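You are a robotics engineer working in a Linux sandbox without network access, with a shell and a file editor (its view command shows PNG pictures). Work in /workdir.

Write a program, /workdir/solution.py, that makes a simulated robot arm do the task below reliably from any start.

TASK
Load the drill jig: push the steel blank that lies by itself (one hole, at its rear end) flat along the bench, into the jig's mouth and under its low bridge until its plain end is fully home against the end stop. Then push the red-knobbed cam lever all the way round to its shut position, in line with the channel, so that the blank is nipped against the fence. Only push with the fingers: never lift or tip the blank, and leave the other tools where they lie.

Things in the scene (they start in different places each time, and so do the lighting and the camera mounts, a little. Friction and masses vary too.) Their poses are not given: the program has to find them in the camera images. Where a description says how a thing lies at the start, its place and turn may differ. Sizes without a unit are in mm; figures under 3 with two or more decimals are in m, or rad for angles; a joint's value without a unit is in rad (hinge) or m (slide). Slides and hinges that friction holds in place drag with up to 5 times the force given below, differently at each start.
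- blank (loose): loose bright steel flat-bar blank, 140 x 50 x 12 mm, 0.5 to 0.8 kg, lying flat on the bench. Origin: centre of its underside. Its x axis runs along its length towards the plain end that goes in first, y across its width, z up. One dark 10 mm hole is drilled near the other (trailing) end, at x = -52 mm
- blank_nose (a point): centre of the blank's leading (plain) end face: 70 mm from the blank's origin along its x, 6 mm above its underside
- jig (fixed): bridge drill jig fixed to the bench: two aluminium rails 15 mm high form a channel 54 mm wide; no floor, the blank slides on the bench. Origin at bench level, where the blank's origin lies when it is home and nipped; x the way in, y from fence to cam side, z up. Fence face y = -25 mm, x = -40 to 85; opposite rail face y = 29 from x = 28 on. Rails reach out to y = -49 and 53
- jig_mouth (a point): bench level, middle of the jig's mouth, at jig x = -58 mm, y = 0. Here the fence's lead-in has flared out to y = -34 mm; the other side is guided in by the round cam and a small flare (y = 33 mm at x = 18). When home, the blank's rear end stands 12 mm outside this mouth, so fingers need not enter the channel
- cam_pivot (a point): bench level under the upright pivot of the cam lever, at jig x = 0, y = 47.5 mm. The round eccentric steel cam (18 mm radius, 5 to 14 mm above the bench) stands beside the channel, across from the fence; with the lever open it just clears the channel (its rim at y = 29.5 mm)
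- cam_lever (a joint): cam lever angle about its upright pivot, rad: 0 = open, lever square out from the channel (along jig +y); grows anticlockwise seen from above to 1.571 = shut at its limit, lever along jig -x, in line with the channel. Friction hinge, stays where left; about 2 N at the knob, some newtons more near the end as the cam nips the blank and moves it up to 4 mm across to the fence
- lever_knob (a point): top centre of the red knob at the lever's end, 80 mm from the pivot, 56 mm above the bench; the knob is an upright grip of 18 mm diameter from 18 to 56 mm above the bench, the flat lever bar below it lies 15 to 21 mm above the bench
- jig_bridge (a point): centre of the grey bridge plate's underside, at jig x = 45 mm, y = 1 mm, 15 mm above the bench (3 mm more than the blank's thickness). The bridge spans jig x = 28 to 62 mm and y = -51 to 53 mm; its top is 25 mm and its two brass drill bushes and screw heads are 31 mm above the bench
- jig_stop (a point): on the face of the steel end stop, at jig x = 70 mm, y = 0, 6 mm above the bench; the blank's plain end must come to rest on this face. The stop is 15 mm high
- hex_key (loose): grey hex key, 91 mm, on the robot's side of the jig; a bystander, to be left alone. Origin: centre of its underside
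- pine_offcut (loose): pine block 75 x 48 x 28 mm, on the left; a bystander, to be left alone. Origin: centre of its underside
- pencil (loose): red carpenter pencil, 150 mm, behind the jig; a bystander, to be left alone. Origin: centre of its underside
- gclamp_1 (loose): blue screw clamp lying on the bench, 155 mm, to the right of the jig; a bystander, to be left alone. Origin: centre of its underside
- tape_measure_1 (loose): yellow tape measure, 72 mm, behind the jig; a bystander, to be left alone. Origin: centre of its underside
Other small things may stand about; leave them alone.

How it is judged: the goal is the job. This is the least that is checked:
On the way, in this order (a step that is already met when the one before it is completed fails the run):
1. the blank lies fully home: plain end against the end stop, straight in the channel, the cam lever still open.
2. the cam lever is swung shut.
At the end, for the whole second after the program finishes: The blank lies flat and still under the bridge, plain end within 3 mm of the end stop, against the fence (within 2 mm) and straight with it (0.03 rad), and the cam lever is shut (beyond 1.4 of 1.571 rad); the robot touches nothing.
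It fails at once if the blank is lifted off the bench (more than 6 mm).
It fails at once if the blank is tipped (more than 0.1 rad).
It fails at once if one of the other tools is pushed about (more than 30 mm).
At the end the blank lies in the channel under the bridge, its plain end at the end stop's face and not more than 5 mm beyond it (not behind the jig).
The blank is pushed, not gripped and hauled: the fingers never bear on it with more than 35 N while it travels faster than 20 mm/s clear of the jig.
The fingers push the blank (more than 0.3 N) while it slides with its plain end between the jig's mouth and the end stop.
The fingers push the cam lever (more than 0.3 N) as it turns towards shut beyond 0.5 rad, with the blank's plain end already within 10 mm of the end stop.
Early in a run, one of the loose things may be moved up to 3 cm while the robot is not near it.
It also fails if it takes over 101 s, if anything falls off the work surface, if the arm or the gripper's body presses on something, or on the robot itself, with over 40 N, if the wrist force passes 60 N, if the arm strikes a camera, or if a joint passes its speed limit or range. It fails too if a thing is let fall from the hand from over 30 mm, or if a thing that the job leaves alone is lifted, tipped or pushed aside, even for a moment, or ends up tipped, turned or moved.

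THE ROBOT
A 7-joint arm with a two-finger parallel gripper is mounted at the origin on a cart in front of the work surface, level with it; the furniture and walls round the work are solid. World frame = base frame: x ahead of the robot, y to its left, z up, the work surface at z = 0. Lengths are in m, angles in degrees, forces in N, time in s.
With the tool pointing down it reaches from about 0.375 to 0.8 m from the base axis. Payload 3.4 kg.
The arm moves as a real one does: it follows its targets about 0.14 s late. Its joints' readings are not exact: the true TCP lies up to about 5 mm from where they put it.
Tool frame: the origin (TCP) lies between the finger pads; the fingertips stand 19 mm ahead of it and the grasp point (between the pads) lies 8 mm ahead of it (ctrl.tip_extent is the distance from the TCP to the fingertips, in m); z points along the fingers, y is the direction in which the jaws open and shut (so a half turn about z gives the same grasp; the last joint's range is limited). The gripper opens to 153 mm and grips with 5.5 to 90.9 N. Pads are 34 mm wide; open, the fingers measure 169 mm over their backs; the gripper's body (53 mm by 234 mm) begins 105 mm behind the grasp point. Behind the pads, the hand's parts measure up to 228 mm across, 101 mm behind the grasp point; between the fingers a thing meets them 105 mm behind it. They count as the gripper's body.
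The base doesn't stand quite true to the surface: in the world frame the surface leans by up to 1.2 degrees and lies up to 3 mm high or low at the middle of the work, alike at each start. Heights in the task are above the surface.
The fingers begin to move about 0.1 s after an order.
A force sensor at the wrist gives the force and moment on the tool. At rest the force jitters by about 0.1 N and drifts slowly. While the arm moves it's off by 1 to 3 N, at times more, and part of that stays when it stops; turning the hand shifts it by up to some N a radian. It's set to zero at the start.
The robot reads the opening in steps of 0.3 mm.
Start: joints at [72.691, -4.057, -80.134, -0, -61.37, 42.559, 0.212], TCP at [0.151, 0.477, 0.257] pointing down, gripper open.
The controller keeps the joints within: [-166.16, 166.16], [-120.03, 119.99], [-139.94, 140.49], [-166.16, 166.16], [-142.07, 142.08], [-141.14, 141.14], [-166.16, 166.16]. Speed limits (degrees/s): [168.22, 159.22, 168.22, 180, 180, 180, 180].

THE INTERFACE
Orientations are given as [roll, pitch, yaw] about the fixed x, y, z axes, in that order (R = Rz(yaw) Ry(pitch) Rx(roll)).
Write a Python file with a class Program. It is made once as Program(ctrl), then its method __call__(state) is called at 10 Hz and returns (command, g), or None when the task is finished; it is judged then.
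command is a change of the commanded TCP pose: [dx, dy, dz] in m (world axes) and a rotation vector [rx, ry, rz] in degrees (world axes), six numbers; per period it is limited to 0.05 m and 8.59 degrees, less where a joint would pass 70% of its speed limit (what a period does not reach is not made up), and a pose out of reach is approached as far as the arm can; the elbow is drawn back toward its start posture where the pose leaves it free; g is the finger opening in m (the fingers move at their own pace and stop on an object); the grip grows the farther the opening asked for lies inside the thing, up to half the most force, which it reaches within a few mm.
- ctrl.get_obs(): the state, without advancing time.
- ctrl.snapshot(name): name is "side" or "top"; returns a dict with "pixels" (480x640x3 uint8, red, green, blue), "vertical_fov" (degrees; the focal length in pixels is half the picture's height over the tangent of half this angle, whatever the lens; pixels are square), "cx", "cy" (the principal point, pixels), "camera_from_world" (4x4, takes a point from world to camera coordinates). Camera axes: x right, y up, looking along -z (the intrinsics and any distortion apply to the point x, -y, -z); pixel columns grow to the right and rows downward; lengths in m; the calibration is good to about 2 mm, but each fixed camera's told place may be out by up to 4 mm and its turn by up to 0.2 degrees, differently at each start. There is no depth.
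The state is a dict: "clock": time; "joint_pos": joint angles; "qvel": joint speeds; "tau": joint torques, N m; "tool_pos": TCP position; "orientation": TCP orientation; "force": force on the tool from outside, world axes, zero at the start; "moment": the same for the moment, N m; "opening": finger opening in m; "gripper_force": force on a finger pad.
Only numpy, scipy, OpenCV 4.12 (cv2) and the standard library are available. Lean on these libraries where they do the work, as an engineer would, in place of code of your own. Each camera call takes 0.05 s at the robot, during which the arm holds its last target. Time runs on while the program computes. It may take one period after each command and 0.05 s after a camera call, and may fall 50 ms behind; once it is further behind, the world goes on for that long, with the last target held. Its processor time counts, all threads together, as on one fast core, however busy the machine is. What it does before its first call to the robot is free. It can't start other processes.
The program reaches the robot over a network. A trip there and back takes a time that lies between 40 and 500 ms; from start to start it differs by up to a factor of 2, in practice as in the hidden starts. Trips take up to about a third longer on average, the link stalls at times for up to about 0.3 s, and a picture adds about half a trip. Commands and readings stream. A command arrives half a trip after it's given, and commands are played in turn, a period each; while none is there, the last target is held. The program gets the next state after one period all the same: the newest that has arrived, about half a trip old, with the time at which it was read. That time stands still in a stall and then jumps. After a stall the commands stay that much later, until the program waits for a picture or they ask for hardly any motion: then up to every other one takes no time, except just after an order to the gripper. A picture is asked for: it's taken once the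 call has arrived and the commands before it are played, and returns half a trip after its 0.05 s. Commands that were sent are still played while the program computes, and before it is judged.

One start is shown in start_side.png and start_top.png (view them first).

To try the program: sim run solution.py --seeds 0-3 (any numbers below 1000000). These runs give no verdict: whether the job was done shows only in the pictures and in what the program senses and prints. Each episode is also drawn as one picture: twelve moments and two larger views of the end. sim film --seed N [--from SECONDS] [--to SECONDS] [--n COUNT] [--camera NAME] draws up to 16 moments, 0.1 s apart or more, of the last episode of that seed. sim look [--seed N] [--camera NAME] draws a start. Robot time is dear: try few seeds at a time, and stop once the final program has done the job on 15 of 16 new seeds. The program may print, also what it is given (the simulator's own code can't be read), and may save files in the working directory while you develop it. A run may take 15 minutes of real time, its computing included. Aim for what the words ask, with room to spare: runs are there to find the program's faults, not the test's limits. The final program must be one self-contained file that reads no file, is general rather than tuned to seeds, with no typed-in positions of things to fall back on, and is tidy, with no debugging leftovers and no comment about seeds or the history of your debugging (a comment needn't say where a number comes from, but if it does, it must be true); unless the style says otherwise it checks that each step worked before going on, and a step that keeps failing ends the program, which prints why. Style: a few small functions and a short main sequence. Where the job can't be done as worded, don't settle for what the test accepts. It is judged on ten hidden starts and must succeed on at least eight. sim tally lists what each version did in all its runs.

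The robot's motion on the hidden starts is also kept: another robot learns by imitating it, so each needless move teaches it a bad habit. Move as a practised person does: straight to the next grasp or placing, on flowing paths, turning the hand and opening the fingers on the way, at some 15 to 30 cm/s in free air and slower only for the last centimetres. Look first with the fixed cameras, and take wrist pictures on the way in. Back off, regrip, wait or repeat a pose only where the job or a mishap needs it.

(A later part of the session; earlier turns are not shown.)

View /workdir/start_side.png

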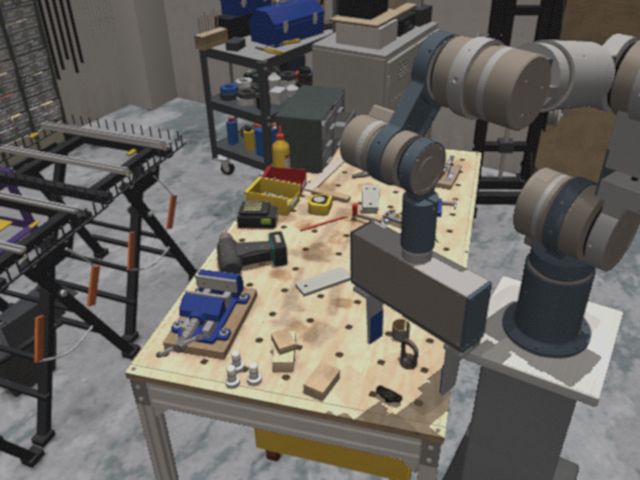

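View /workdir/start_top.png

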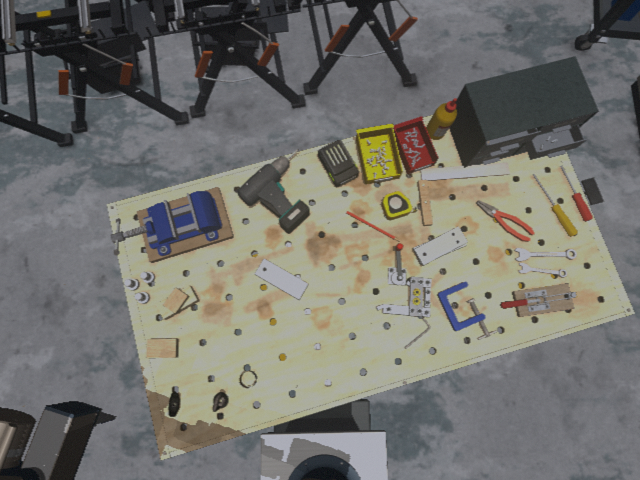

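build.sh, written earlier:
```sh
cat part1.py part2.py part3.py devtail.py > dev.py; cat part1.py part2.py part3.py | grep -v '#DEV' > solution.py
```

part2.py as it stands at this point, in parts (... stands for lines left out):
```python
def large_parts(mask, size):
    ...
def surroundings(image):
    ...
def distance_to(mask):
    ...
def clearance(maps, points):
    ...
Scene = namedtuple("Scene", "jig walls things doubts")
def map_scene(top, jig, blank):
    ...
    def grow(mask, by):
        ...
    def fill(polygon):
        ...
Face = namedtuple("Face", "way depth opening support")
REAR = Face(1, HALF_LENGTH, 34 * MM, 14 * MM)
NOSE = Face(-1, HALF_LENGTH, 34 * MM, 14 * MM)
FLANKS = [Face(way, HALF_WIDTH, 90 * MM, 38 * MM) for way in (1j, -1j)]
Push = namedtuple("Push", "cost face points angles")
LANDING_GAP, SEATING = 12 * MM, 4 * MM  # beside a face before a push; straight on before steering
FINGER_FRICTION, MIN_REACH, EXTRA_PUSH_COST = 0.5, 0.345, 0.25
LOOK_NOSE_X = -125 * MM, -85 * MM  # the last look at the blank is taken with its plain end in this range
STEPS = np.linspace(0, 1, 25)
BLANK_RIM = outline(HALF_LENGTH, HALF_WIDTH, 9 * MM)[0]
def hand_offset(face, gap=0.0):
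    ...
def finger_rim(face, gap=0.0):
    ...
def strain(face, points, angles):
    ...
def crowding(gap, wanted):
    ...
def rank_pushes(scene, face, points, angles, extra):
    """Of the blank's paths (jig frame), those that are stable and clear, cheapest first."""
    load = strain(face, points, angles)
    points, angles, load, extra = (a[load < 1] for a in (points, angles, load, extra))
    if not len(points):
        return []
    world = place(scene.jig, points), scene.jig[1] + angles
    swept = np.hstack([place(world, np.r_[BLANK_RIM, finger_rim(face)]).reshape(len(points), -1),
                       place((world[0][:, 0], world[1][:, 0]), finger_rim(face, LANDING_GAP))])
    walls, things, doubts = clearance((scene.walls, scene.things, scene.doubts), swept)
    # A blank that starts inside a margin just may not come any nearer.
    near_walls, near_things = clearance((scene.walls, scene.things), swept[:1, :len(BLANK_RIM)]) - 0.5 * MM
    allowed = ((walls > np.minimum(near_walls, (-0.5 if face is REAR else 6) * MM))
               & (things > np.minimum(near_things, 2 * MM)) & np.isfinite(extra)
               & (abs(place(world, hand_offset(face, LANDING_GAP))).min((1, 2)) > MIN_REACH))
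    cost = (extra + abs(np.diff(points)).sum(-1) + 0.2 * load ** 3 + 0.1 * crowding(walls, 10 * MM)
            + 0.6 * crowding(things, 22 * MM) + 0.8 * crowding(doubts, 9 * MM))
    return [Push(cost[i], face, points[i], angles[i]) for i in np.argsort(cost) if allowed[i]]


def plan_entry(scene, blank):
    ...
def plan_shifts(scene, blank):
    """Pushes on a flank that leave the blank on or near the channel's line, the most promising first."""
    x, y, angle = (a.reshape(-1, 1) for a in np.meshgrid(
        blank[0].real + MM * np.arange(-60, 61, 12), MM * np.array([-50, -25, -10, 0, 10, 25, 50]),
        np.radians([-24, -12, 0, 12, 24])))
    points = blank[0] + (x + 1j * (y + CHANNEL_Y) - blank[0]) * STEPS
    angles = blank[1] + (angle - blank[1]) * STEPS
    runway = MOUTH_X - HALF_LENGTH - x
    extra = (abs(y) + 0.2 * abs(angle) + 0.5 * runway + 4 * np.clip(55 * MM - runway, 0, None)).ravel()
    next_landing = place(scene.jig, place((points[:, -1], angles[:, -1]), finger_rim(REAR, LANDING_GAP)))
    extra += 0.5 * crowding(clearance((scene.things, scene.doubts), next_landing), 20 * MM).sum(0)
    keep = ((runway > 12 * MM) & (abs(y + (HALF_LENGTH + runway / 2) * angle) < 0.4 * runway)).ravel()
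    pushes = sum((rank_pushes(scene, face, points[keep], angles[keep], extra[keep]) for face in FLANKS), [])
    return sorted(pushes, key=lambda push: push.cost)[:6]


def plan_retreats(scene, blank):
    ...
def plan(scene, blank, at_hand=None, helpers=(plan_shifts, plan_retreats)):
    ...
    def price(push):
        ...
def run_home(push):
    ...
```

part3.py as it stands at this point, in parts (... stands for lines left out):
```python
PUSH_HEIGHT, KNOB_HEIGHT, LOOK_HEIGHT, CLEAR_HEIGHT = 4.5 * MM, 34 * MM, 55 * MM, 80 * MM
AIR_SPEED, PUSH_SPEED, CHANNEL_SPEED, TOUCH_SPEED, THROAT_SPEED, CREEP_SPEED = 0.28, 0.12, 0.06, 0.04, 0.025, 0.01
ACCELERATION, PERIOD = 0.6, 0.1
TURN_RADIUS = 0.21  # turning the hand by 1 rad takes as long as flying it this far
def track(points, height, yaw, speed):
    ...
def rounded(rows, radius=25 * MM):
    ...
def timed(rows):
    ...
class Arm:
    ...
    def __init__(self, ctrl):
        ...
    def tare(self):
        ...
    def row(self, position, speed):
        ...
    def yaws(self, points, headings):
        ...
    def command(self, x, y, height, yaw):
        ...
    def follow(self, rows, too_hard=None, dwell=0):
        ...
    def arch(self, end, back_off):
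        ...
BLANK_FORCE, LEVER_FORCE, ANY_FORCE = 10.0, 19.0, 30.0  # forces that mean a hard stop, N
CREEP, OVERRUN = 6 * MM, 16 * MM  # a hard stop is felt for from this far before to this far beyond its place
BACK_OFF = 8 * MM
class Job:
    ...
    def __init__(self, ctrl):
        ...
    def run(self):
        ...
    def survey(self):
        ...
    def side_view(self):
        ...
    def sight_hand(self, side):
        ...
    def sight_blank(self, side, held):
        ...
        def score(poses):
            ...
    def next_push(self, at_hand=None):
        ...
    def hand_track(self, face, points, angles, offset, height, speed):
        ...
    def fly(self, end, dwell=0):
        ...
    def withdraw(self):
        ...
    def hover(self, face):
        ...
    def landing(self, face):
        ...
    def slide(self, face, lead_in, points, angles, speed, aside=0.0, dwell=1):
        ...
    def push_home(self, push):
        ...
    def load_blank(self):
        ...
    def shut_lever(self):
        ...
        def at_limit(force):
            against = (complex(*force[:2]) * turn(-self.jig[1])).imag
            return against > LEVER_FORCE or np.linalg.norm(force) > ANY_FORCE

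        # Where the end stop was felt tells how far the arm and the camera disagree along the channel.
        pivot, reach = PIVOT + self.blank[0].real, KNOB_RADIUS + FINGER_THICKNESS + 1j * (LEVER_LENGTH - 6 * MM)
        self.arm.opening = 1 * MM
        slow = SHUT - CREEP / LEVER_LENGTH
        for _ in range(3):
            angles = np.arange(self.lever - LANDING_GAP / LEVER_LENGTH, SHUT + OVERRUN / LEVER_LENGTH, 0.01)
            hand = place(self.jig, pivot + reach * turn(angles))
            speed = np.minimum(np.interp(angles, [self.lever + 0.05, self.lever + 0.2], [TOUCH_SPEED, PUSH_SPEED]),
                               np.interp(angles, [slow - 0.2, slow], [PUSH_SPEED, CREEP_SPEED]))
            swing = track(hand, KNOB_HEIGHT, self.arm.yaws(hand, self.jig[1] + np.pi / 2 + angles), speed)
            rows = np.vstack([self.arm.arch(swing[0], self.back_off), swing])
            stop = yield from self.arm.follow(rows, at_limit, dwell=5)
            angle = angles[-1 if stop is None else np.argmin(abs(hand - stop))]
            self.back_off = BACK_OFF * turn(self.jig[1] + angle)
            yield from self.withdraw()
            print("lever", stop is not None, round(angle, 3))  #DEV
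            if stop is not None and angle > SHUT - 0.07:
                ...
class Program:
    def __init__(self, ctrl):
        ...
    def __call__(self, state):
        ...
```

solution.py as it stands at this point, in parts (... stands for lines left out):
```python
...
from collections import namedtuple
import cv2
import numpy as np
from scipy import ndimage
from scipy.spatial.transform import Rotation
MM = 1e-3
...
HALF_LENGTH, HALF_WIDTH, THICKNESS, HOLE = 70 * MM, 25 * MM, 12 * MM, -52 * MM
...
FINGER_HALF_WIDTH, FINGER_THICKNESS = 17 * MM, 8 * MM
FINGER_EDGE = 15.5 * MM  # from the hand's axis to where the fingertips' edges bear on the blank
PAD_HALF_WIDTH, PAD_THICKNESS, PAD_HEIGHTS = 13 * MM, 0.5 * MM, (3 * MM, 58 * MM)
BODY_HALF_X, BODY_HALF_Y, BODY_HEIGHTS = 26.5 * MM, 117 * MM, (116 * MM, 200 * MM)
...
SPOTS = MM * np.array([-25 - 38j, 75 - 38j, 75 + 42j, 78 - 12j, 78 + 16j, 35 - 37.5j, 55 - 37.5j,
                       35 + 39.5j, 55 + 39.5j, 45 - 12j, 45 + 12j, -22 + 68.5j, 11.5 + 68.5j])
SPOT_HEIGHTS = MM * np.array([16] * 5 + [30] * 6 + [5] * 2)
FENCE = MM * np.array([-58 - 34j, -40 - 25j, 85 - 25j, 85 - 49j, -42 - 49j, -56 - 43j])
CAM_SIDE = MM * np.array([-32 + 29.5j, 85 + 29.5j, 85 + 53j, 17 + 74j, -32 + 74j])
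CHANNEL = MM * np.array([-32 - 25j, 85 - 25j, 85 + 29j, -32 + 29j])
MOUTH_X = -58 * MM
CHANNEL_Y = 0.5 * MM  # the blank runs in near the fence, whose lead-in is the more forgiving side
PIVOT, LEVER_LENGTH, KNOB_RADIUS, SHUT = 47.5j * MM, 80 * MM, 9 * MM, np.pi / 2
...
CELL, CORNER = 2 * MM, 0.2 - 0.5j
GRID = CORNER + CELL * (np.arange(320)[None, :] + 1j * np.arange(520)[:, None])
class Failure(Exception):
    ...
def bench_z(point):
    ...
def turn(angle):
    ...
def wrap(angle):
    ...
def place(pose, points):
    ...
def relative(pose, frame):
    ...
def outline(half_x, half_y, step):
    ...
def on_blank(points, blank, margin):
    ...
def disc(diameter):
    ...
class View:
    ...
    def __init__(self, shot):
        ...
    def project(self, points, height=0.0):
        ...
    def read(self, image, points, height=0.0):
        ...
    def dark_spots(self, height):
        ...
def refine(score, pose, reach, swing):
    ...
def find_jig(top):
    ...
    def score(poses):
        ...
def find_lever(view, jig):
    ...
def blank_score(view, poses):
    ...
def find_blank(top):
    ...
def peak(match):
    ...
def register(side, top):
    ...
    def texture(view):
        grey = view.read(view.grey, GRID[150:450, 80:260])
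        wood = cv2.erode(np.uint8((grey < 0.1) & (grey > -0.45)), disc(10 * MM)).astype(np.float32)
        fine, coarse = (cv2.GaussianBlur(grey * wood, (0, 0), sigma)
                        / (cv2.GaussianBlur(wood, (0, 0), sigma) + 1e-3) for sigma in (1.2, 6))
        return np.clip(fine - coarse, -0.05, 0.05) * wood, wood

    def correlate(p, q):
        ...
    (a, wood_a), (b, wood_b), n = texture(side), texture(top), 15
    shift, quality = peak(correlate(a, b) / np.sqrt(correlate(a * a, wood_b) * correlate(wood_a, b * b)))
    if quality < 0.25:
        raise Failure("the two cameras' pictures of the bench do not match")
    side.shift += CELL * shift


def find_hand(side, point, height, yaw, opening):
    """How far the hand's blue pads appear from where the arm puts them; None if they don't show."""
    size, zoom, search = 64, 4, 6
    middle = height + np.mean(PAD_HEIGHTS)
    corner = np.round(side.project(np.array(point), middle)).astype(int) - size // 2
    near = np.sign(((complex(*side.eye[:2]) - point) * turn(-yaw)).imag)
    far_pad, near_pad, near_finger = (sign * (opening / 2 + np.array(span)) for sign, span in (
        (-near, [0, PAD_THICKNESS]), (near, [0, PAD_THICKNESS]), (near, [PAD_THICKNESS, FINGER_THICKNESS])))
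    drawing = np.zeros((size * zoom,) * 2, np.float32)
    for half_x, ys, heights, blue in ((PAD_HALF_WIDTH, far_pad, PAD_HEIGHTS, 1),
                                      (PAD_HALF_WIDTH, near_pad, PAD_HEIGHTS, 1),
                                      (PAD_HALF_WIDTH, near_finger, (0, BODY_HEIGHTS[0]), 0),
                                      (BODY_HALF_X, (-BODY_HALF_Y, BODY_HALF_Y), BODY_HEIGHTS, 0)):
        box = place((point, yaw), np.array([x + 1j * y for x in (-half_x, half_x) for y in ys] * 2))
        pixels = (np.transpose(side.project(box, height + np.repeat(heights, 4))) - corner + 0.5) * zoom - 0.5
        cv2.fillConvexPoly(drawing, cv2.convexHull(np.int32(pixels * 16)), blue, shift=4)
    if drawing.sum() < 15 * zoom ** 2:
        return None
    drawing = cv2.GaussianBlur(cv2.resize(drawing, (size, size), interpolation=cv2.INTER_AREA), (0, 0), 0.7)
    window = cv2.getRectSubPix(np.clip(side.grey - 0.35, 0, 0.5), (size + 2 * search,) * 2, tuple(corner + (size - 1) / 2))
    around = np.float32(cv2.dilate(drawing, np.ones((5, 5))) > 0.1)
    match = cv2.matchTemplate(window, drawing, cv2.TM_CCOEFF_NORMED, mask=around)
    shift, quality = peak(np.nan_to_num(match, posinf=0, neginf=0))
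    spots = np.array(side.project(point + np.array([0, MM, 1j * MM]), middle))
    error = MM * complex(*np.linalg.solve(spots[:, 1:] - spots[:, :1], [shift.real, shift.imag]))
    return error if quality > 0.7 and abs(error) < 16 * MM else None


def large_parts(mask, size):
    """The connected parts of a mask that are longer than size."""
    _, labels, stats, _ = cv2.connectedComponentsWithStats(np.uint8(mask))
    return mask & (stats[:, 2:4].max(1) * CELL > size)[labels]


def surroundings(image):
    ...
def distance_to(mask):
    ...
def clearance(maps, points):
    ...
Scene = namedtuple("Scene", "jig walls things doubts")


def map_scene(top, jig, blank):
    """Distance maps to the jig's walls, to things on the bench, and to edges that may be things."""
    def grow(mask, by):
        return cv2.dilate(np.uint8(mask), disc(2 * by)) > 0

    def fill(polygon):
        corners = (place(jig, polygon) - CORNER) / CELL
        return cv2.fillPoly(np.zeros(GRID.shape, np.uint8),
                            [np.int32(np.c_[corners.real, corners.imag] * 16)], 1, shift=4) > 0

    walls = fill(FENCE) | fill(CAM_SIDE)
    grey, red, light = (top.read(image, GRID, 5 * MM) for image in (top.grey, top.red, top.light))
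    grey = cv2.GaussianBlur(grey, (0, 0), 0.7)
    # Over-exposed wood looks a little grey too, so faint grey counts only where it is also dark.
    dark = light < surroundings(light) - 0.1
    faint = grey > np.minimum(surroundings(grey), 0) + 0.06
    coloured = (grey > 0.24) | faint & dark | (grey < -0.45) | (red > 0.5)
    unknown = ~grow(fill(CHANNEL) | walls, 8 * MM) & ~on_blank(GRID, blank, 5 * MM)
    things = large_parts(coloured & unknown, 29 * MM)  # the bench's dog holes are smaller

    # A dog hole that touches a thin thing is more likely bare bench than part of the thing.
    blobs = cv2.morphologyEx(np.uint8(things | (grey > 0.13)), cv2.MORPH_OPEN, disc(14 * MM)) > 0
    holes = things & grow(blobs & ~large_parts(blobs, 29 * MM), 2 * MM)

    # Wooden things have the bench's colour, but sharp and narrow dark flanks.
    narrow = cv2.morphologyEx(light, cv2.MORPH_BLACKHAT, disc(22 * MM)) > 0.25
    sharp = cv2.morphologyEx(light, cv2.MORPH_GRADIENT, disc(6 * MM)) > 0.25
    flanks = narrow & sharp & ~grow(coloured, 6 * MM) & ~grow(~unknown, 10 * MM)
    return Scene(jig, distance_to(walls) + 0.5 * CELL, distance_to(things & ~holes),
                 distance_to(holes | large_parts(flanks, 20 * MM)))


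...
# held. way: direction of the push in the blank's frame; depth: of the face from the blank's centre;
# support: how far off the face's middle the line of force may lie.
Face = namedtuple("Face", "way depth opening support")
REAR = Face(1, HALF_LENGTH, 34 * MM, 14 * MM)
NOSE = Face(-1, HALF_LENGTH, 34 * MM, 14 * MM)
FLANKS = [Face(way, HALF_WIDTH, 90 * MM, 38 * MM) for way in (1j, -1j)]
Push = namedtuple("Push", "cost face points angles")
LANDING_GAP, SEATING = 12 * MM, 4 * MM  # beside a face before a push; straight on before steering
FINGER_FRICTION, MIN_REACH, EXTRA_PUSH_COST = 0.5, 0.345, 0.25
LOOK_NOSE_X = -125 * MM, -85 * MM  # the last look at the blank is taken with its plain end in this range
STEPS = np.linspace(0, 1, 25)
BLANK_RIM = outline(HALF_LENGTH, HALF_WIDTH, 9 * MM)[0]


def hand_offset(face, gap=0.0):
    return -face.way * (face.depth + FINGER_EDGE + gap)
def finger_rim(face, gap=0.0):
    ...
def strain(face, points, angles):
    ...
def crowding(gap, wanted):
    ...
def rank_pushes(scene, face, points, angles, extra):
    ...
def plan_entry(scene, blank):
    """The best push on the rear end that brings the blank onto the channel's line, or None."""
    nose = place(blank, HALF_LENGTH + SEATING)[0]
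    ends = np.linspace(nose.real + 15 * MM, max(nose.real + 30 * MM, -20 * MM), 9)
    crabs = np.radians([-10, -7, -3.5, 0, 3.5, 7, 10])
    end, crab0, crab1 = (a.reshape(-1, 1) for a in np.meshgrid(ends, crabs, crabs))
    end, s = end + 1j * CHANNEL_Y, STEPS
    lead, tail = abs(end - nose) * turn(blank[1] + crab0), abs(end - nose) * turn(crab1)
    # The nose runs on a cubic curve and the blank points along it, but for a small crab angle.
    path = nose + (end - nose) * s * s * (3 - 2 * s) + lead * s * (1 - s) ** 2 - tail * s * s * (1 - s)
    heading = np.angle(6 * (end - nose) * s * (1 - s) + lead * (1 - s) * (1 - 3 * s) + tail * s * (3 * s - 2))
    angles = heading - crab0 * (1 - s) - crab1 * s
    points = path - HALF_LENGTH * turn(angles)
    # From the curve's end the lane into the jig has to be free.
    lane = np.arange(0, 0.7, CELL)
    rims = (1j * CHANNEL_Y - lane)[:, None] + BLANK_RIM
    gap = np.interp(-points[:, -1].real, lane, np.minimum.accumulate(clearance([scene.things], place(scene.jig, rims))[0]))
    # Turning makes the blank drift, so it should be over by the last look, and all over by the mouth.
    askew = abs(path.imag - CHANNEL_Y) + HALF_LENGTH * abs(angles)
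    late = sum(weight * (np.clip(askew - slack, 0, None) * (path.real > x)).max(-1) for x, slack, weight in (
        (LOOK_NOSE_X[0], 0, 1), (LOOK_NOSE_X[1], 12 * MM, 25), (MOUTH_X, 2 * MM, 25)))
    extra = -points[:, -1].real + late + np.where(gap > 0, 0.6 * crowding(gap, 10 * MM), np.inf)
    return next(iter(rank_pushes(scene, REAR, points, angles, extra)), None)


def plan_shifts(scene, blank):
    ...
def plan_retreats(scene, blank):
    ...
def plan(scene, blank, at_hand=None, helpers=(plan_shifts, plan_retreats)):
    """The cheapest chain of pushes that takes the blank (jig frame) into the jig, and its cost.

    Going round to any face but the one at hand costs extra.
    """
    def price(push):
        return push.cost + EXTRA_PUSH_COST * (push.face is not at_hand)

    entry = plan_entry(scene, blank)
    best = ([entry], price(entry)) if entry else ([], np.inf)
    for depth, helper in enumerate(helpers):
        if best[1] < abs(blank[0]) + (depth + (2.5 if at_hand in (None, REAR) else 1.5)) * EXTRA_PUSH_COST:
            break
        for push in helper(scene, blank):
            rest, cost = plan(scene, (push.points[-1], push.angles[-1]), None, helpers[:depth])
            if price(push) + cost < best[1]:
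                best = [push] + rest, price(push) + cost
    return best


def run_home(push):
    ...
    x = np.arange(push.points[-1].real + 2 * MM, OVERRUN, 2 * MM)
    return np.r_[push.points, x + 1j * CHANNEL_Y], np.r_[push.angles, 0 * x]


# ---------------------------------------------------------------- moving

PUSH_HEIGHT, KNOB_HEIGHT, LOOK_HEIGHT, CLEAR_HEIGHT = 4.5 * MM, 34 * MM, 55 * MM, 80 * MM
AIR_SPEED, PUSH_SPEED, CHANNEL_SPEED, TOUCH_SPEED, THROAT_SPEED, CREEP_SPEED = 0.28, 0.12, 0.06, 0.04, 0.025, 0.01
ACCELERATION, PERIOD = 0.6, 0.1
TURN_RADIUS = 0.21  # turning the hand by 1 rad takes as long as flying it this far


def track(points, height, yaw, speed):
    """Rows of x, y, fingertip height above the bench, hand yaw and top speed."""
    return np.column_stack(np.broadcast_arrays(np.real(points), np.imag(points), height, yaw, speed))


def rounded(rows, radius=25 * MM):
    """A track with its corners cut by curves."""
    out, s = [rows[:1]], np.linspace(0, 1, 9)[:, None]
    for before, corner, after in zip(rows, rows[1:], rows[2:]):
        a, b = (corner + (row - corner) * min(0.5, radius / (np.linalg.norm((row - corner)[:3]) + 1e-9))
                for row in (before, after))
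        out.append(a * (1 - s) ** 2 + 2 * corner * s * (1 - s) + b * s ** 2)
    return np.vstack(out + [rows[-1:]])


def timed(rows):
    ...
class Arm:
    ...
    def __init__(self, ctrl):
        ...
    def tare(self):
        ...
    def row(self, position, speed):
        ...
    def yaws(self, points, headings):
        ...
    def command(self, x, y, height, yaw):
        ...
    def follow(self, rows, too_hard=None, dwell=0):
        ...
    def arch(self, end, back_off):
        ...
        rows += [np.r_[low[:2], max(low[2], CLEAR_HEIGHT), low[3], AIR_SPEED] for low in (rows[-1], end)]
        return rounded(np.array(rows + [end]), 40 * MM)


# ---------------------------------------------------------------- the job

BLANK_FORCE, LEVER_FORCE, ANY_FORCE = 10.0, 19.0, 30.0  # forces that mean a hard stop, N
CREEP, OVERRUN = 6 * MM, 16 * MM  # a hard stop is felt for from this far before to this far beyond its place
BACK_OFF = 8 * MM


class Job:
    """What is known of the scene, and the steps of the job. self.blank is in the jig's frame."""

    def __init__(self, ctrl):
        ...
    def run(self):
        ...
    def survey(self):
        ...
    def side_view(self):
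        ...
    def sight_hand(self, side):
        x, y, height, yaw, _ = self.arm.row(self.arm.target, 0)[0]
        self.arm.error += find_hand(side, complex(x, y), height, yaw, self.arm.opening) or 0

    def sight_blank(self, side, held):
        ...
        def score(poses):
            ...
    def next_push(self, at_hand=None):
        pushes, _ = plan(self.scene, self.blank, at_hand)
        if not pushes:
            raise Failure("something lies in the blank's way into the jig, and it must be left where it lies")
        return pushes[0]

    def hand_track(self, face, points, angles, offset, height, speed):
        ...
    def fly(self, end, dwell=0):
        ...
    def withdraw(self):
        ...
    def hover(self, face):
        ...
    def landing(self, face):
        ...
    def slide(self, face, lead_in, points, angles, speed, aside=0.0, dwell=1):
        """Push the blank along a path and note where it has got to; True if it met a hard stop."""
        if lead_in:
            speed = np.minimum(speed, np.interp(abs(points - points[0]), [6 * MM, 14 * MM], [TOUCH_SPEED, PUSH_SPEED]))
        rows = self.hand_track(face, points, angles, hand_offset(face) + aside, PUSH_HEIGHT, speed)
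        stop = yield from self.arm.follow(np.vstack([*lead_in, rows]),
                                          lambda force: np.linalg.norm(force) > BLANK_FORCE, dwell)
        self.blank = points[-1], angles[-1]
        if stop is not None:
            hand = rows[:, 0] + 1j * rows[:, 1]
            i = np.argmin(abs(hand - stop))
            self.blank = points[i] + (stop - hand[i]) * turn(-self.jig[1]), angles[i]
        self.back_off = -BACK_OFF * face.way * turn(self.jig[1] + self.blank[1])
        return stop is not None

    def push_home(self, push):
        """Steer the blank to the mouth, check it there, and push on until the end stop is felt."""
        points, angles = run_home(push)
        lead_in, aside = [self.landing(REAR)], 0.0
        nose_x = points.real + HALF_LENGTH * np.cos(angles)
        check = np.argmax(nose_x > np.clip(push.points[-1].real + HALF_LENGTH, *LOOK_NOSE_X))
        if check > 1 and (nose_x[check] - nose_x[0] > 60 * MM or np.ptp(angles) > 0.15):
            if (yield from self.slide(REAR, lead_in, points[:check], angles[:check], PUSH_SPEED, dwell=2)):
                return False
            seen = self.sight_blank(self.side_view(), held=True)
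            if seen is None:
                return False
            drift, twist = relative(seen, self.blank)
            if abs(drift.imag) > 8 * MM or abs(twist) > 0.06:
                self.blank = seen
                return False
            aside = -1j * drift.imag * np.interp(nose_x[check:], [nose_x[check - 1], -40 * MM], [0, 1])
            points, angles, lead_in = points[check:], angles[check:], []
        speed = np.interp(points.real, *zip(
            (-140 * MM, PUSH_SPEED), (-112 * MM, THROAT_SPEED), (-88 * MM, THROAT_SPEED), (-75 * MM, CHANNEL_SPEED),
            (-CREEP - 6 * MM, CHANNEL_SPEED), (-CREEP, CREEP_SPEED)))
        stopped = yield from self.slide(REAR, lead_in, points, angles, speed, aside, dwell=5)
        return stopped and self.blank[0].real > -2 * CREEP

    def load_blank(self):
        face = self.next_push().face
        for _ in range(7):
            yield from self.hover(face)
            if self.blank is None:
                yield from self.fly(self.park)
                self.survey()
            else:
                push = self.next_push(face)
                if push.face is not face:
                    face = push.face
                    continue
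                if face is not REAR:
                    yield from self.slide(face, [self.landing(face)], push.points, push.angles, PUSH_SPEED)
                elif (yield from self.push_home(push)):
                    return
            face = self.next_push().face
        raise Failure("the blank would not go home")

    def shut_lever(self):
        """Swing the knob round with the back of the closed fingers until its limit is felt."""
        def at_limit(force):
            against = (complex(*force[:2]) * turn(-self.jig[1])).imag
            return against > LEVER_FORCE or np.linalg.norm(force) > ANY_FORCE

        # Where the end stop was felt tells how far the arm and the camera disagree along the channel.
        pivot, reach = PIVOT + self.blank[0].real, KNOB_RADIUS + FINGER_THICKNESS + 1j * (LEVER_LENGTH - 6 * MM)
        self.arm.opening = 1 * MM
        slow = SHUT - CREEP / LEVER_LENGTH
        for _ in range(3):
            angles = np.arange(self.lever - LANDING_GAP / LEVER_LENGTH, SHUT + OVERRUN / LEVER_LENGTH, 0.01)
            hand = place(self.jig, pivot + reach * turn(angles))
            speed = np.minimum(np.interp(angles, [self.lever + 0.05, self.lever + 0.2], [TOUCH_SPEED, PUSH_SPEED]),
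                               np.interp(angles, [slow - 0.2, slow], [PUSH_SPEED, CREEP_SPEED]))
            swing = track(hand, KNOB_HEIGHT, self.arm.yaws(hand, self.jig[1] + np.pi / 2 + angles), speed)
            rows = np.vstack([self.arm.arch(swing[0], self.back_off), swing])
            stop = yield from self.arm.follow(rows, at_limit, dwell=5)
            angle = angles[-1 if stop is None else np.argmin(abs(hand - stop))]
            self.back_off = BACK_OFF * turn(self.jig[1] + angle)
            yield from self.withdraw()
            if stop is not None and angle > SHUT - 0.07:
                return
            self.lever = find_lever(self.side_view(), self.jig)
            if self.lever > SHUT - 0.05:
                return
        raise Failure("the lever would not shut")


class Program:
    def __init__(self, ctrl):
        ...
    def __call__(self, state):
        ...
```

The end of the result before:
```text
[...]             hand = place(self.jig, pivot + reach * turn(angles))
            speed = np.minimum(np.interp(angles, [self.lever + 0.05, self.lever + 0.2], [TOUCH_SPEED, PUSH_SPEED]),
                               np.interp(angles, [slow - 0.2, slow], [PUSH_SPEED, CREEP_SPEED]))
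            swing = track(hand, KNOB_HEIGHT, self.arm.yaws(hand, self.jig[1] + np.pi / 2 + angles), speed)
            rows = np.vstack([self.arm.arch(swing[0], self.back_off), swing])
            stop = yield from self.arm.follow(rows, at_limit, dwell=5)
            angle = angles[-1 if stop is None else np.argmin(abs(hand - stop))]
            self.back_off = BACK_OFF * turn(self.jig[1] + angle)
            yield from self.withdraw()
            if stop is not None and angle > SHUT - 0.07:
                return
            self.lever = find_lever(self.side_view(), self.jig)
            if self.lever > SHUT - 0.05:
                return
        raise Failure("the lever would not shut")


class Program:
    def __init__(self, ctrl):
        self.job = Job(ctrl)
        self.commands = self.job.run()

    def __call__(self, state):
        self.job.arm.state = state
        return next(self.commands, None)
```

```bash
cd /workdir; python3 - <<'E'
s=open('part1.py').read()
a=s.index("def find_hand")
s=s[:a]+'''def draw_pads(side, hand, height, opening, corner, size, zoom=4):
    """The share of each pixel that the blue pads should fill, in a square patch of the picture."""
    near = np.sign(relative((complex(*side.eye[:2]), 0), hand)[0].imag)
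    pad, finger = opening / 2 + np.array([[0, PAD_THICKNESS], [PAD_THICKNESS, FINGER_THICKNESS]])
    drawing = np.zeros((size * zoom,) * 2, np.float32)
    for half_x, ys, heights, blue in ((PAD_HALF_WIDTH, -near * pad, PAD_HEIGHTS, 1),
                                      (PAD_HALF_WIDTH, near * pad, PAD_HEIGHTS, 1),
                                      (PAD_HALF_WIDTH, near * finger, (0, BODY_HEIGHTS[0]), 0),
                                      (BODY_HALF_X, (-BODY_HALF_Y, BODY_HALF_Y), BODY_HEIGHTS, 0)):
        box = place(hand, np.array([x + 1j * y for x in (-half_x, half_x) for y in ys] * 2))
        pixels = (np.transpose(side.project(box, height + np.repeat(heights, 4))) - corner + 0.5) * zoom - 0.5
        cv2.fillConvexPoly(drawing, cv2.convexHull(np.int32(pixels * 16)), blue, shift=4)
    return cv2.GaussianBlur(cv2.resize(drawing, (size, size), interpolation=cv2.INTER_AREA), (0, 0), 0.7)


def find_hand(side, hand, height, opening, size=64, search=6):
    """How far the hand's blue pads appear from where the arm puts them; None if they don't show."""
    middle = height + np.mean(PAD_HEIGHTS)
    pixels = np.array(side.project(hand[0] + np.array([0, MM, 1j * MM]), middle))
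    corner = np.round(pixels[:, 0]) - size // 2
    pads = draw_pads(side, hand, height, opening, corner, size)
    if pads.sum() < 15:
        return None
    blue = cv2.getRectSubPix(np.clip(side.grey - 0.35, 0, 0.5), (size + 2 * search,) * 2,
                             tuple(corner + (size - 1) / 2))
    around = np.float32(cv2.dilate(pads, np.ones((5, 5))) > 0.1)
    match = cv2.matchTemplate(blue, pads, cv2.TM_CCOEFF_NORMED, mask=around)
    shift, quality = peak(np.nan_to_num(match, posinf=0, neginf=0))
    error = MM * complex(*np.linalg.solve(pixels[:, 1:] - pixels[:, :1], [shift.real, shift.imag]))
    print("hand", np.round(error * 1e3, 1), round(quality, 2))  #DEV
    return error if quality > 0.7 and abs(error) < 16 * MM else None
'''
s=s.replace("GRID[150:450, 80:260])","GRID[150:450, 80:260])  # the middle of the arm's reach")
open('part1.py','w').write(s)

s=open('part2.py').read()
s=s.replace('''    def grow(mask, by):
        return cv2.dilate(np.uint8(mask), disc(2 * by)) > 0

    def fill(polygon):
        corners = (place(jig, polygon) - CORNER) / CELL
        return cv2.fillPoly(np.zeros(GRID.shape, np.uint8),
                            [np.int32(np.c_[corners.real, corners.imag] * 16)], 1, shift=4) > 0

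    walls = fill(FENCE) | fill(CAM_SIDE)
''','''    walls = fill(place(jig, FENCE)) | fill(place(jig, CAM_SIDE))
''').replace("fill(CHANNEL)","fill(place(jig, CHANNEL))")
s=s.replace('''def large_parts''','''def fill(polygon):
    corners = (polygon - CORNER) / CELL
    return cv2.fillPoly(np.zeros(GRID.shape, np.uint8),
                        [np.int32(np.c_[corners.real, corners.imag] * 16)], 1, shift=4) > 0


def grow(mask, by):
    return cv2.dilate(np.uint8(mask), disc(2 * by)) > 0


def large_parts''',1)
s=s.replace("""    gap = np.interp(-points[:, -1].real, lane, np.minimum.accumulate(clearance([scene.things], place(scene.jig, rims))[0]))
""","""    gaps = np.minimum.accumulate(clearance([scene.things], place(scene.jig, rims))[0])
    gap = np.interp(-points[:, -1].real, lane, gaps)
""")
s=s.replace("""        if best[1] < abs(blank[0]) + (depth + (2.5 if at_hand in (None, REAR) else 1.5)) * EXTRA_PUSH_COST:
""","""        if best[1] < abs(blank[0]) + (depth + 1.5 + (at_hand in (None, REAR))) * EXTRA_PUSH_COST:
""").replace("            break\n        for push in helper","            break  # a longer chain would hardly be cheaper\n        for push in helper")
s=s.replace("""LANDING_GAP, SEATING = 12 * MM, 4 * MM  # beside a face before a push; straight on before steering
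FINGER_FRICTION, MIN_REACH, EXTRA_PUSH_COST = 0.5, 0.345, 0.25
""","""LANDING_GAP = 12 * MM  # the fingers come down this far from a face
SEATING = 4 * MM  # they push straight on this far before they steer
CREEP, OVERRUN = 6 * MM, 16 * MM  # a hard stop is felt for from this far before to this far beyond its place
FINGER_FRICTION, MIN_REACH = 0.5, 0.345
EXTRA_PUSH_COST = 0.25  # costs are in metres of pushing
""")
open('part2.py','w').write(s)

s=open('part3.py').read()
s=s.replace("CREEP, OVERRUN = 6 * MM, 16 * MM  # a hard stop is felt for from this far before to this far beyond its place\n","")
s=s.replace("def rounded(rows, radius=25 * MM)","def rounded(rows, radius)")
s=s.replace("AIR_SPEED, PUSH_SPEED, CHANNEL_SPEED, TOUCH_SPEED, THROAT_SPEED, CREEP_SPEED = 0.28, 0.12, 0.06, 0.04, 0.025, 0.01","AIR_SPEED, PUSH_SPEED, CHANNEL_SPEED = 0.28, 0.12, 0.06\nTOUCH_SPEED, THROAT_SPEED, CREEP_SPEED = 0.04, 0.025, 0.01")
s=s.replace("find_hand(side, complex(x, y), height, yaw, self.arm.opening)","find_hand(side, (complex(x, y), yaw), height, self.arm.opening)")
s=s.replace("something lies in the blank's way into the jig, and it must be left where it lies","the blank cannot reach the jig without moving something that must be left alone")
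a=s.index("            seen = self.sight_blank(self.side_view(), held=True)");b=s.index("            points, angles, lead_in = points[check:]")
s=s[:a]+'''            drift = self.check_drift()
            if drift is None:
                return False
            aside = -1j * drift * np.interp(nose_x[check:], [nose_x[check - 1], -40 * MM], [0, 1])
'''+s[b:]
s=s.replace('''    def push_home(''','''    def check_drift(self):
        """How far the blank has drifted to its left on the fingers; None if it needs a fresh start."""
        seen = self.sight_blank(self.side_view(), held=True)
        if seen is None:
            return None
        drift, twist = relative(seen, self.blank)
        self.blank = seen
        return drift.imag if abs(drift.imag) < 8 * MM and abs(twist) < 0.06 else None

    def push_home(''')
s=s.replace("self.blank[0].real > -2 * CREEP","self.blank[0].real > -8 * MM")
s=s.replace("""            speed = np.minimum(speed, np.interp(abs(points - points[0]), [6 * MM, 14 * MM], [TOUCH_SPEED, PUSH_SPEED]))
""","""            gone = abs(points - points[0])
            speed = np.minimum(speed, np.interp(gone, [6 * MM, 14 * MM], [TOUCH_SPEED, PUSH_SPEED]))
""")
s=s.replace("""        pivot, reach = PIVOT + self.blank[0].real, KNOB_RADIUS + FINGER_THICKNESS + 1j * (LEVER_LENGTH - 6 * MM)
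""","""        pivot = PIVOT + self.blank[0].real
        # The fingers run behind the knob and a little inside its circle, clear of things beyond it.
        reach = KNOB_RADIUS + FINGER_THICKNESS + 1j * (LEVER_LENGTH - 6 * MM)
""")
s=s.replace('''    def load_blank(self):
''','''    def load_blank(self):
        """Push face after face, planning afresh from each look, until the blank is home."""
''')
open('part3.py','w').write(s)
E
sh build.sh; awk 'length>118' solution.py
cp dev.py inj1.py; cat >> inj1.py <<'E'
_cd=Job.check_drift
def cd(s):
    Job.check_drift=_cd; return _cd(s)-0.008
Job.check_drift=cd
E
cp dev.py inj2.py; cat >> inj2.py <<'E'
_sb=Job.sight_blank
def sb(s,*a,**k):
    Job.sight_blank=_sb; return None
Job.sight_blank=sb
LEVER_FORCE=1.5
_w=Job.withdraw
def w(s):
    global LEVER_FORCE; LEVER_FORCE=19; return _w(s)
Job.withdraw=w
_cd=Job.check_drift
def cd(s):
    Job.check_drift=_cd; return _cd(s)+0.006
Job.check_drift=cd
E
sim run inj1.py --seeds 105 > o1.txt & sim run inj2.py --seeds 107 > o2.txt; wait; cat o1.txt o2.txt
```

```text
seed 105: ran (11.92 s, 0.42 s of it while the program computed)
  peaks (forces smoothed over 0.04 s; joint_speed as a share of its limit): {'wrist_N': 27.22, 'joint_speed': 0.27}
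  printed:
    LOG 18292400
    plan (-261-37.3j) 10.9 [(1, 0.52)]
    hand (3.4+6.6j) 0.93
    sight [-22. +14.7j   0.4 +0.j ] (-21.8+14.8j) 0.46
    plan (-285.3-26.9j) 10.9 [(1, 0.21)]
    sight [-0. -1.3j  0.7+0.j ] (-0-1.8j) 0.26
    home True (-100.1+0.4j)
    plan (-100.1+0.4j) -0.0 [(1, 0.06)]
    sight [0.4+8.j 1.3+0.j] (0.9+8j) 0.4
    Stopped: the blank cannot reach the jig without moving something that must be left alone
    T 8.4417
    END hole off (-1.1+3.1j) lever 0.22
seed 105 drawn, picture: /workdir/pics/film_33_105.png
1 run
seed 107: ran (19.42 s, 0.56 s of it while the program computed)
  peaks (forces smoothed over 0.04 s; joint_speed as a share of its limit): {'wrist_N': 14.21, 'joint_speed': 0.3}
  printed:
    LOG 18292396
    plan (-278.8-1.3j) 4.9 [(1, 0.33)]
    hand (1.4-4.4j) 0.91
    plan (-256.5-14.6j) 5.3 [(1, 0.3)]
    sight [0.6-0.9j 0.1+0.j ] (0.5-0.9j) 0.7
    plan (-256-15.4j) 5.3 [(1, 0.34)]
    sight [-0. -0.4j  0.3+0.j ] -0.6j 0.44
    home True (0.7+0.7j)
    lever True 1.765
    The blank is home and the lever is shut.
    T 15.6
    END hole off (-0.2-1j) lever 0.075
seed 107 drawn, picture: /workdir/pics/film_34_107.png
1 run
```

```bash
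cd /workdir; python3 - <<'E'
s=open('part2.py').read()
s=s.replace("MM * np.arange(-60, 61, 12)","MM * np.arange(-63, 61, 12)")
s=s.replace("""    keep = ((runway > 12 * MM) & (abs(y + (HALF_LENGTH + runway / 2) * angle) < 0.4 * runway)).ravel()
""","""    steerable = (runway > 12 * MM) & (abs(y + (HALF_LENGTH + runway / 2) * angle) < 0.4 * runway)
    keep = (steerable | (y == 0) & (angle == 0)).ravel()
""")
s=s.replace("near_walls, near_things = clearance((scene.walls, scene.things), swept[:1, :len(BLANK_RIM)]) - 0.5 * MM","near_walls, near_things = clearance((scene.walls, scene.things), swept[:1, :len(BLANK_RIM)]) - 1 * MM")
s=s.replace("just may not come any nearer","just may not go deeper into it")
open('part2.py','w').write(s)
s=open('part3.py').read()
s=s.replace("if stop is not None and angle > SHUT - 0.07:","if stop is not None and abs(hand - stop).min() < 5 * MM and abs(angle - SHUT) < 0.08:")
open('part3.py','w').write(s)
E
sh build.sh; python3 t3.py s | cut -c1-130 | grep -E 'inf|\(-1,|^(128|132|115|126|123|0|102) '
for i in 1 2; do (cat dev.py; sed -n '/^_cd=\|^_sb=/,$p' inj$i.py) > tmp$i.py; mv tmp$i.py inj$i.py; done; sed -i 's/^LEVER_FORCE=1.5/LEVER_FORCE=3.5/' inj2.py
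sim run inj1.py --seeds 105 > o1.txt & sim run inj2.py --seeds 107 > o2.txt; wait; cat o1.txt o2.txt
```

```text
0 ( -181.2,  -84.0,  -8.3) [(1j, 0.36, -114), (1, 0.0, -66)] 0.6 0.07 0.08
4 ( -106.3,  -92.0,  -7.9) [(-1, 0.0, -125), (1j, 0.22, -116), (1, 0.0, -68)] 0.99 0.07 0.29
100 ( -291.2,   52.8,  17.4) [] inf 0.06 0.54
102 ( -180.6,  -74.0,  12.4) [(1j, 0.36, -113), (1, 0.0, -66)] 0.6 0.06 0.08
111 ( -301.8,   94.4,  -2.1) [] inf 0.06 0.64
115 ( -154.4,  112.6, -21.2) [((-0-1j), 0.49, -111), (1, 0.0, -65)] 0.66 0.06 0.05
117 ( -300.1,  114.2, -23.0) [] inf 0.06 0.66
123 ( -182.7,   37.1,   2.2) [((-0-1j), 0.24, -115), (1, 0.0, -67)] 0.56 0.07 0.06
126 ( -183.6,  111.6,   1.3) [((-0-1j), 0.1, -116), (1, 0.0, -68)] 0.61 0.06 0.07
128 ( -150.9,   13.5,   6.6) [((-0-1j), 0.93, -83), (1, 0.0, -64)] 0.8 0.06 0.03
130 ( -246.1,   10.3,  -7.2) [] inf 0.06 0.47
132 ( -158.7,  -68.3,  -8.2) [(1j, 0.38, -91), (1, 0.0, -66)] 0.67 0.06 0.06
141 ( -465.3,  -72.1,   9.6) [] inf 0.06 0.86
145 ( -433.4,   73.7,  39.8) [] inf 0.07 0.40
seed 105: ran (23.37 s, 0.28 s of it while the program computed)
  peaks (forces smoothed over 0.04 s; joint_speed as a share of its limit): {'wrist_N': 26.24, 'joint_speed': 0.36}
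  printed:
    LOG 18366131
    plan (-261-37.3j) 10.9 [(1, 0.52)]
    hand (3.4+6.6j) 0.93
    sight [-21.7+14.7j   0.4 +0.j ] (-21.7+14.8j) 0.45
    plan (-285.1-26.9j) 10.9 [(1, 0.21)]
    sight [-0. -1.1j  0.7+0.j ] (0.1-1.3j) 0.25
    home True (-99.9+0.4j)
    plan (-99.9+0.4j) -0.0 [(1, 0.06)]
    sight [-0.4+7.4j  0.8+0.j ] (-0.4+7.7j) 0.4
    plan (-100.3+8.1j) 0.0 [((-0-1j), 0.79), (1, 0.0)]
    sight [2.3-0.j 1.1+0.j] (2.9+0.1j) 0.46
    plan (-97.4+8.2j) 0.0 [(-1, 0.0), (1, 0.62)]
    sight [0.9+0.4j 1.2+0.j ] (1.3+0.4j) 0.48
    plan (-96.1+8.6j) 0.0 [(-1, 0.0), (1, 0.67)]
    plan (-85.9+5.9j) 0.0 [(1, 0.96)]
    sight [-12.8+2.1j   1.5+0.j ] (-12.8+1.9j) 0.4
    plan (-98.7+7.8j) 0.0 [(-1, 0.0), (1, 0.61)]
    sight [2.4+0.7j 1.2+0.j ] (2.6+0.7j) 0.49
    plan (-96.1+8.5j) 0.0 [(-1, 0.0), (1, 0.65)]
    plan (-86+5.9j) 0.0 [(1, 0.95)]
    sight [-13.1+2.3j   1.9+0.j ] (-12.6+2.2j) 0.4
    plan (-98.7+8.1j) 0.0 [(-1, 0.0), (1, 0.61)]
    Stopped: the blank would not go home
    T 19.6167
    END hole off (0.4+2.8j) lever 0.22
seed 105 drawn, picture: /workdir/pics/film_35_105.png
1 run
seed 107: ran (25.66 s, 0.33 s of it while the program computed)
  peaks (forces smoothed over 0.04 s; joint_speed as a share of its limit): {'wrist_N': 37.78, 'joint_speed': 0.39}
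  printed:
    LOG 18366233
    plan (-278.8-1.3j) 4.9 [(1, 0.33)]
    hand (1.5-3.9j) 0.91
    plan (-256.3-15.1j) 5.4 [(1, 0.32)]
    sight [0.4-0.8j 0.3+0.j ] (0.4-0.7j) 0.7
    plan (-255.8-15.7j) 5.4 [(1, 0.34)]
    sight [-0. -0.4j  0.3+0.j ] (-0-0.4j) 0.43
    home True (0.3+0.7j)
    lever True 1.77
    lever True 1.56
    The blank is home and the lever is shut.
    T 21.6833
    END hole off (0.8-0.4j) lever 1.59
seed 107 drawn, picture: /workdir/pics/film_36_107.png
1 run
```

```bash
cd /workdir; python3 - <<'E'
s=open('part2.py').read()
s=s.replace("MM * np.arange(-63, 61, 12)","MM * np.r_[-60:61:12, -3]")
a=s.index("    swept = np.hstack");b=s.index("    cost = (extra")
s=s[:a]+'''    maps = scene.walls, scene.things, scene.doubts
    rims = place(world, BLANK_RIM)
    body = clearance(maps, rims.reshape(len(points), -1))
    fingers = clearance(maps, np.hstack([place((world[0][:, 0], world[1][:, 0]), finger_rim(face, LANDING_GAP)),
                                         place(world, finger_rim(face)).reshape(len(points), -1)]))
    # A blank that starts inside a margin just may not go deeper into it.
    margins = np.minimum(MM * np.array([[-0.5 if face is REAR else 6], [2]]), clearance(maps[:2], rims[:1, 0]) - MM)
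    allowed = ((body[:2] > margins).all(0) & (fingers[:2] > 3 * MM).all(0) & np.isfinite(extra)
               & (abs(place(world, hand_offset(face, LANDING_GAP))).min((1, 2)) > MIN_REACH))
    walls, things, doubts = np.minimum(body, fingers)
'''+s[b:]
open('part2.py','w').write(s)
E
sh build.sh; python3 t3.py s | cut -c1-130 | grep -E 'inf|\(-1,|^(128|132|115|119|135|5|0) '
(cat dev.py; sed -n '/^_cd=/,$p' inj1.py) > tmp.py; mv tmp.py inj1.py; sim run inj1.py --seeds 105
```

```text
0 ( -181.2,  -84.0,  -8.3) [(1j, 0.29, -111), (1, 0.0, -65)] 0.6 0.07 0.06
4 ( -106.3,  -92.0,  -7.9) [(-1, 0.0, -125), (1j, 0.3, -113), (1, 0.0, -66)] 0.99 0.05 0.23
5 ( -417.3,   73.7, -25.3) [((-0-1j), 0.12, -359), (1, 0.33, -224)] 0.85 0.06 0.15
100 ( -291.2,   52.8,  17.4) [] inf 0.06 0.43
111 ( -301.8,   94.4,  -2.1) [] inf 0.06 0.69
115 ( -154.4,  112.6, -21.2) [((-0-1j), 0.43, -108), (1, 0.0, -89)] 0.66 0.05 0.05
117 ( -300.1,  114.2, -23.0) [] inf 0.07 0.60
119 ( -445.7,    6.4,  11.6) [((-0-1j), 0.42, -351), (1, 0.33, -219)] 0.85 0.06 0.14
128 ( -150.9,   13.5,   6.6) [((-0-1j), 0.44, -80), (1, 0.0, -61)] 0.67 0.06 0.03
130 ( -246.1,   10.3,  -7.2) [] inf 0.07 0.57
132 ( -158.7,  -68.3,  -8.2) [(1j, 0.38, -91), (1, 0.0, -66)] 0.67 0.06 0.06
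135 ( -216.3,  182.0, -19.5) [((-0-1j), 0.42, -170), (1, 0.0, -102)] 0.79 0.06 0.08
141 ( -465.3,  -72.1,   9.6) [] inf 0.05 0.72
145 ( -433.4,   73.7,  39.8) [] inf 0.05 0.30
seed 105: ran (28.48 s, 0.15 s of it while the program computed)
  peaks (forces smoothed over 0.04 s; joint_speed as a share of its limit): {'wrist_N': 38.75, 'joint_speed': 0.47}
  printed:
    LOG 18451178
    plan (-261-37.3j) 10.9 [(1, 0.52)]
    hand (3.4+6.6j) 0.93
    sight [-21.7+14.7j   0.4 +0.j ] (-21.7+14.8j) 0.45
    plan (-285.1-26.9j) 10.9 [(1, 0.21)]
    sight [-0. -0.7j  1.6+0.j ] (-0-1.2j) 0.25
    home True (-100+0.4j)
    plan (-100+0.4j) -0.0 [(1, 0.05)]
    sight [-1.1+7.2j  1.2+0.j ] (-1+7.2j) 0.41
    plan (-101+7.7j) 0.0 [((-0-1j), 0.0), (1, 0.0)]
    sight [3.8+0.6j 0.4+0.j ] (3.4+0.6j) 0.47
    plan (-97.6+8.3j) 0.0 [((-0-1j), 0.0), (1, 0.0)]
    plan (-97.6+0.5j) 0.0 [(1, 0.0)]
    sight [-8.4-3.3j  4.3+0.j ] (-8.4-3.3j) 0.42
    plan (-105.9-2.8j) 4.3 [(1, 0.64)]
    home True (-0.4+0.8j)
    lever True 1.54
    The blank is home and the lever is shut.
    T 24.6417
    END hole off (0.5-0.6j) lever 1.59
seed 105 drawn, picture: /workdir/pics/film_37_105.png
1 run
```

```bash
cd /workdir; grep -n -i -E 'DEV|seed|print' solution.py; python3 -m pyflakes solution.py 2>/dev/null; wc -l solution.py; sim run solution.py --seeds 2000-2007 | grep -v printed; sim run solution.py --seeds 2008-2015 | grep -v printed
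```

```text
573:            print("The blank is home and the lever is shut.")
575:            print("Stopped:", failure)
750 solution.py
seed 2000: ran (21.6 s, 0.32 s of it while the program computed)
  peaks (forces smoothed over 0.04 s; joint_speed as a share of its limit): {'wrist_N': 34.18, 'joint_speed': 0.48}
    The blank is home and the lever is shut.
seed 2001: ran (24.32 s, 0.91 s of it while the program computed)
  peaks (forces smoothed over 0.04 s; joint_speed as a share of its limit): {'wrist_N': 33.59, 'joint_speed': 0.48}
    The blank is home and the lever is shut.
seed 2002: ran (18.12 s, 0.33 s of it while the program computed)
  peaks (forces smoothed over 0.04 s; joint_speed as a share of its limit): {'wrist_N': 34.62, 'joint_speed': 0.38}
    The blank is home and the lever is shut.
seed 2003: ran (21.02 s, 0.57 s of it while the program computed)
  peaks (forces smoothed over 0.04 s; joint_speed as a share of its limit): {'wrist_N': 34.44, 'joint_speed': 0.47}
    The blank is home and the lever is shut.
seed 2004: ran (23.12 s, 0.35 s of it while the program computed)
  peaks (forces smoothed over 0.04 s; joint_speed as a share of its limit): {'wrist_N': 34.28, 'joint_speed': 0.39}
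    The blank is home and the lever is shut.
seed 2005: ran (24.89 s, 0.3 s of it while the program computed)
  peaks (forces smoothed over 0.04 s; joint_speed as a share of its limit): {'wrist_N': 30.77, 'joint_speed': 0.4}
    The blank is home and the lever is shut.
seed 2006: ran (21.3 s, 0.12 s of it while the program computed)
  peaks (forces smoothed over 0.04 s; joint_speed as a share of its limit): {'wrist_N': 35.89, 'joint_speed': 0.37}
    The blank is home and the lever is shut.
seed 2007: ran (18.22 s, 0.2 s of it while the program computed)
  peaks (forces smoothed over 0.04 s; joint_speed as a share of its limit): {'wrist_N': 35.27, 'joint_speed': 0.39}
    The blank is home and the lever is shut.
seed 2000 drawn, picture: /workdir/pics/film_45_2000.png
seed 2001 drawn, picture: /workdir/pics/film_45_2001.png
seed 2002 drawn, picture: /workdir/pics/film_45_2002.png
seed 2003 drawn, picture: /workdir/pics/film_45_2003.png
seed 2004 drawn, picture: /workdir/pics/film_45_2004.png
seed 2005 drawn, picture: /workdir/pics/film_45_2005.png
seed 2006 drawn, picture: /workdir/pics/film_45_2006.png
seed 2007 drawn, picture: /workdir/pics/film_45_2007.png
8 run
seed 2008: ran (23.57 s, 0.38 s of it while the program computed)
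  peaks (forces smoothed over 0.04 s; joint_speed as a share of its limit): {'wrist_N': 35.41, 'joint_speed': 0.38}
    The blank is home and the lever is shut.
seed 2009: ran (21.87 s, 0.32 s of it while the program computed)
  peaks (forces smoothed over 0.04 s; joint_speed as a share of its limit): {'wrist_N': 35.45, 'joint_speed': 0.38}
    The blank is home and the lever is shut.
seed 2010: ran (24.37 s, 0.79 s of it while the program computed)
  peaks (forces smoothed over 0.04 s; joint_speed as a share of its limit): {'wrist_N': 36.78, 'joint_speed': 0.38}
    The blank is home and the lever is shut.
seed 2011: ran (1.59 s, 0.11 s of it while the program computed)
  peaks (forces smoothed over 0.04 s; joint_speed as a share of its limit): {'wrist_N': 0.03, 'joint_speed': 0.0}
    Stopped: the blank is not to be seen
seed 2012: ran (21.65 s, 0.28 s of it while the program computed)
  peaks (forces smoothed over 0.04 s; joint_speed as a share of its limit): {'wrist_N': 33.65, 'joint_speed': 0.38}
    The blank is home and the lever is shut.
seed 2013: ran (23.48 s, 0.27 s of it while the program computed)
  peaks (forces smoothed over 0.04 s; joint_speed as a share of its limit): {'wrist_N': 34.85, 'joint_speed': 0.48}
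    The blank is home and the lever is shut.
seed 2014: ran (17.97 s, 0.1 s of it while the program computed)
  peaks (forces smoothed over 0.04 s; joint_speed as a share of its limit): {'wrist_N': 34.16, 'joint_speed': 0.39}
    The blank is home and the lever is shut.
seed 2015: ran (19.37 s, 0.18 s of it while the program computed)
  peaks (forces smoothed over 0.04 s; joint_speed as a share of its limit): {'wrist_N': 32.92, 'joint_speed': 0.47}
    The blank is home and the lever is shut.
seed 2008 drawn, picture: /workdir/pics/film_53_2008.png
seed 2009 drawn, picture: /workdir/pics/film_53_2009.png
seed 2010 drawn, picture: /workdir/pics/film_53_2010.png
seed 2012 drawn, picture: /workdir/pics/film_53_2012.png
seed 2013 drawn, picture: /workdir/pics/film_53_2013.png
seed 2014 drawn, picture: /workdir/pics/film_53_2014.png
seed 2015 drawn, picture: /workdir/pics/film_53_2015.png
8 run
```

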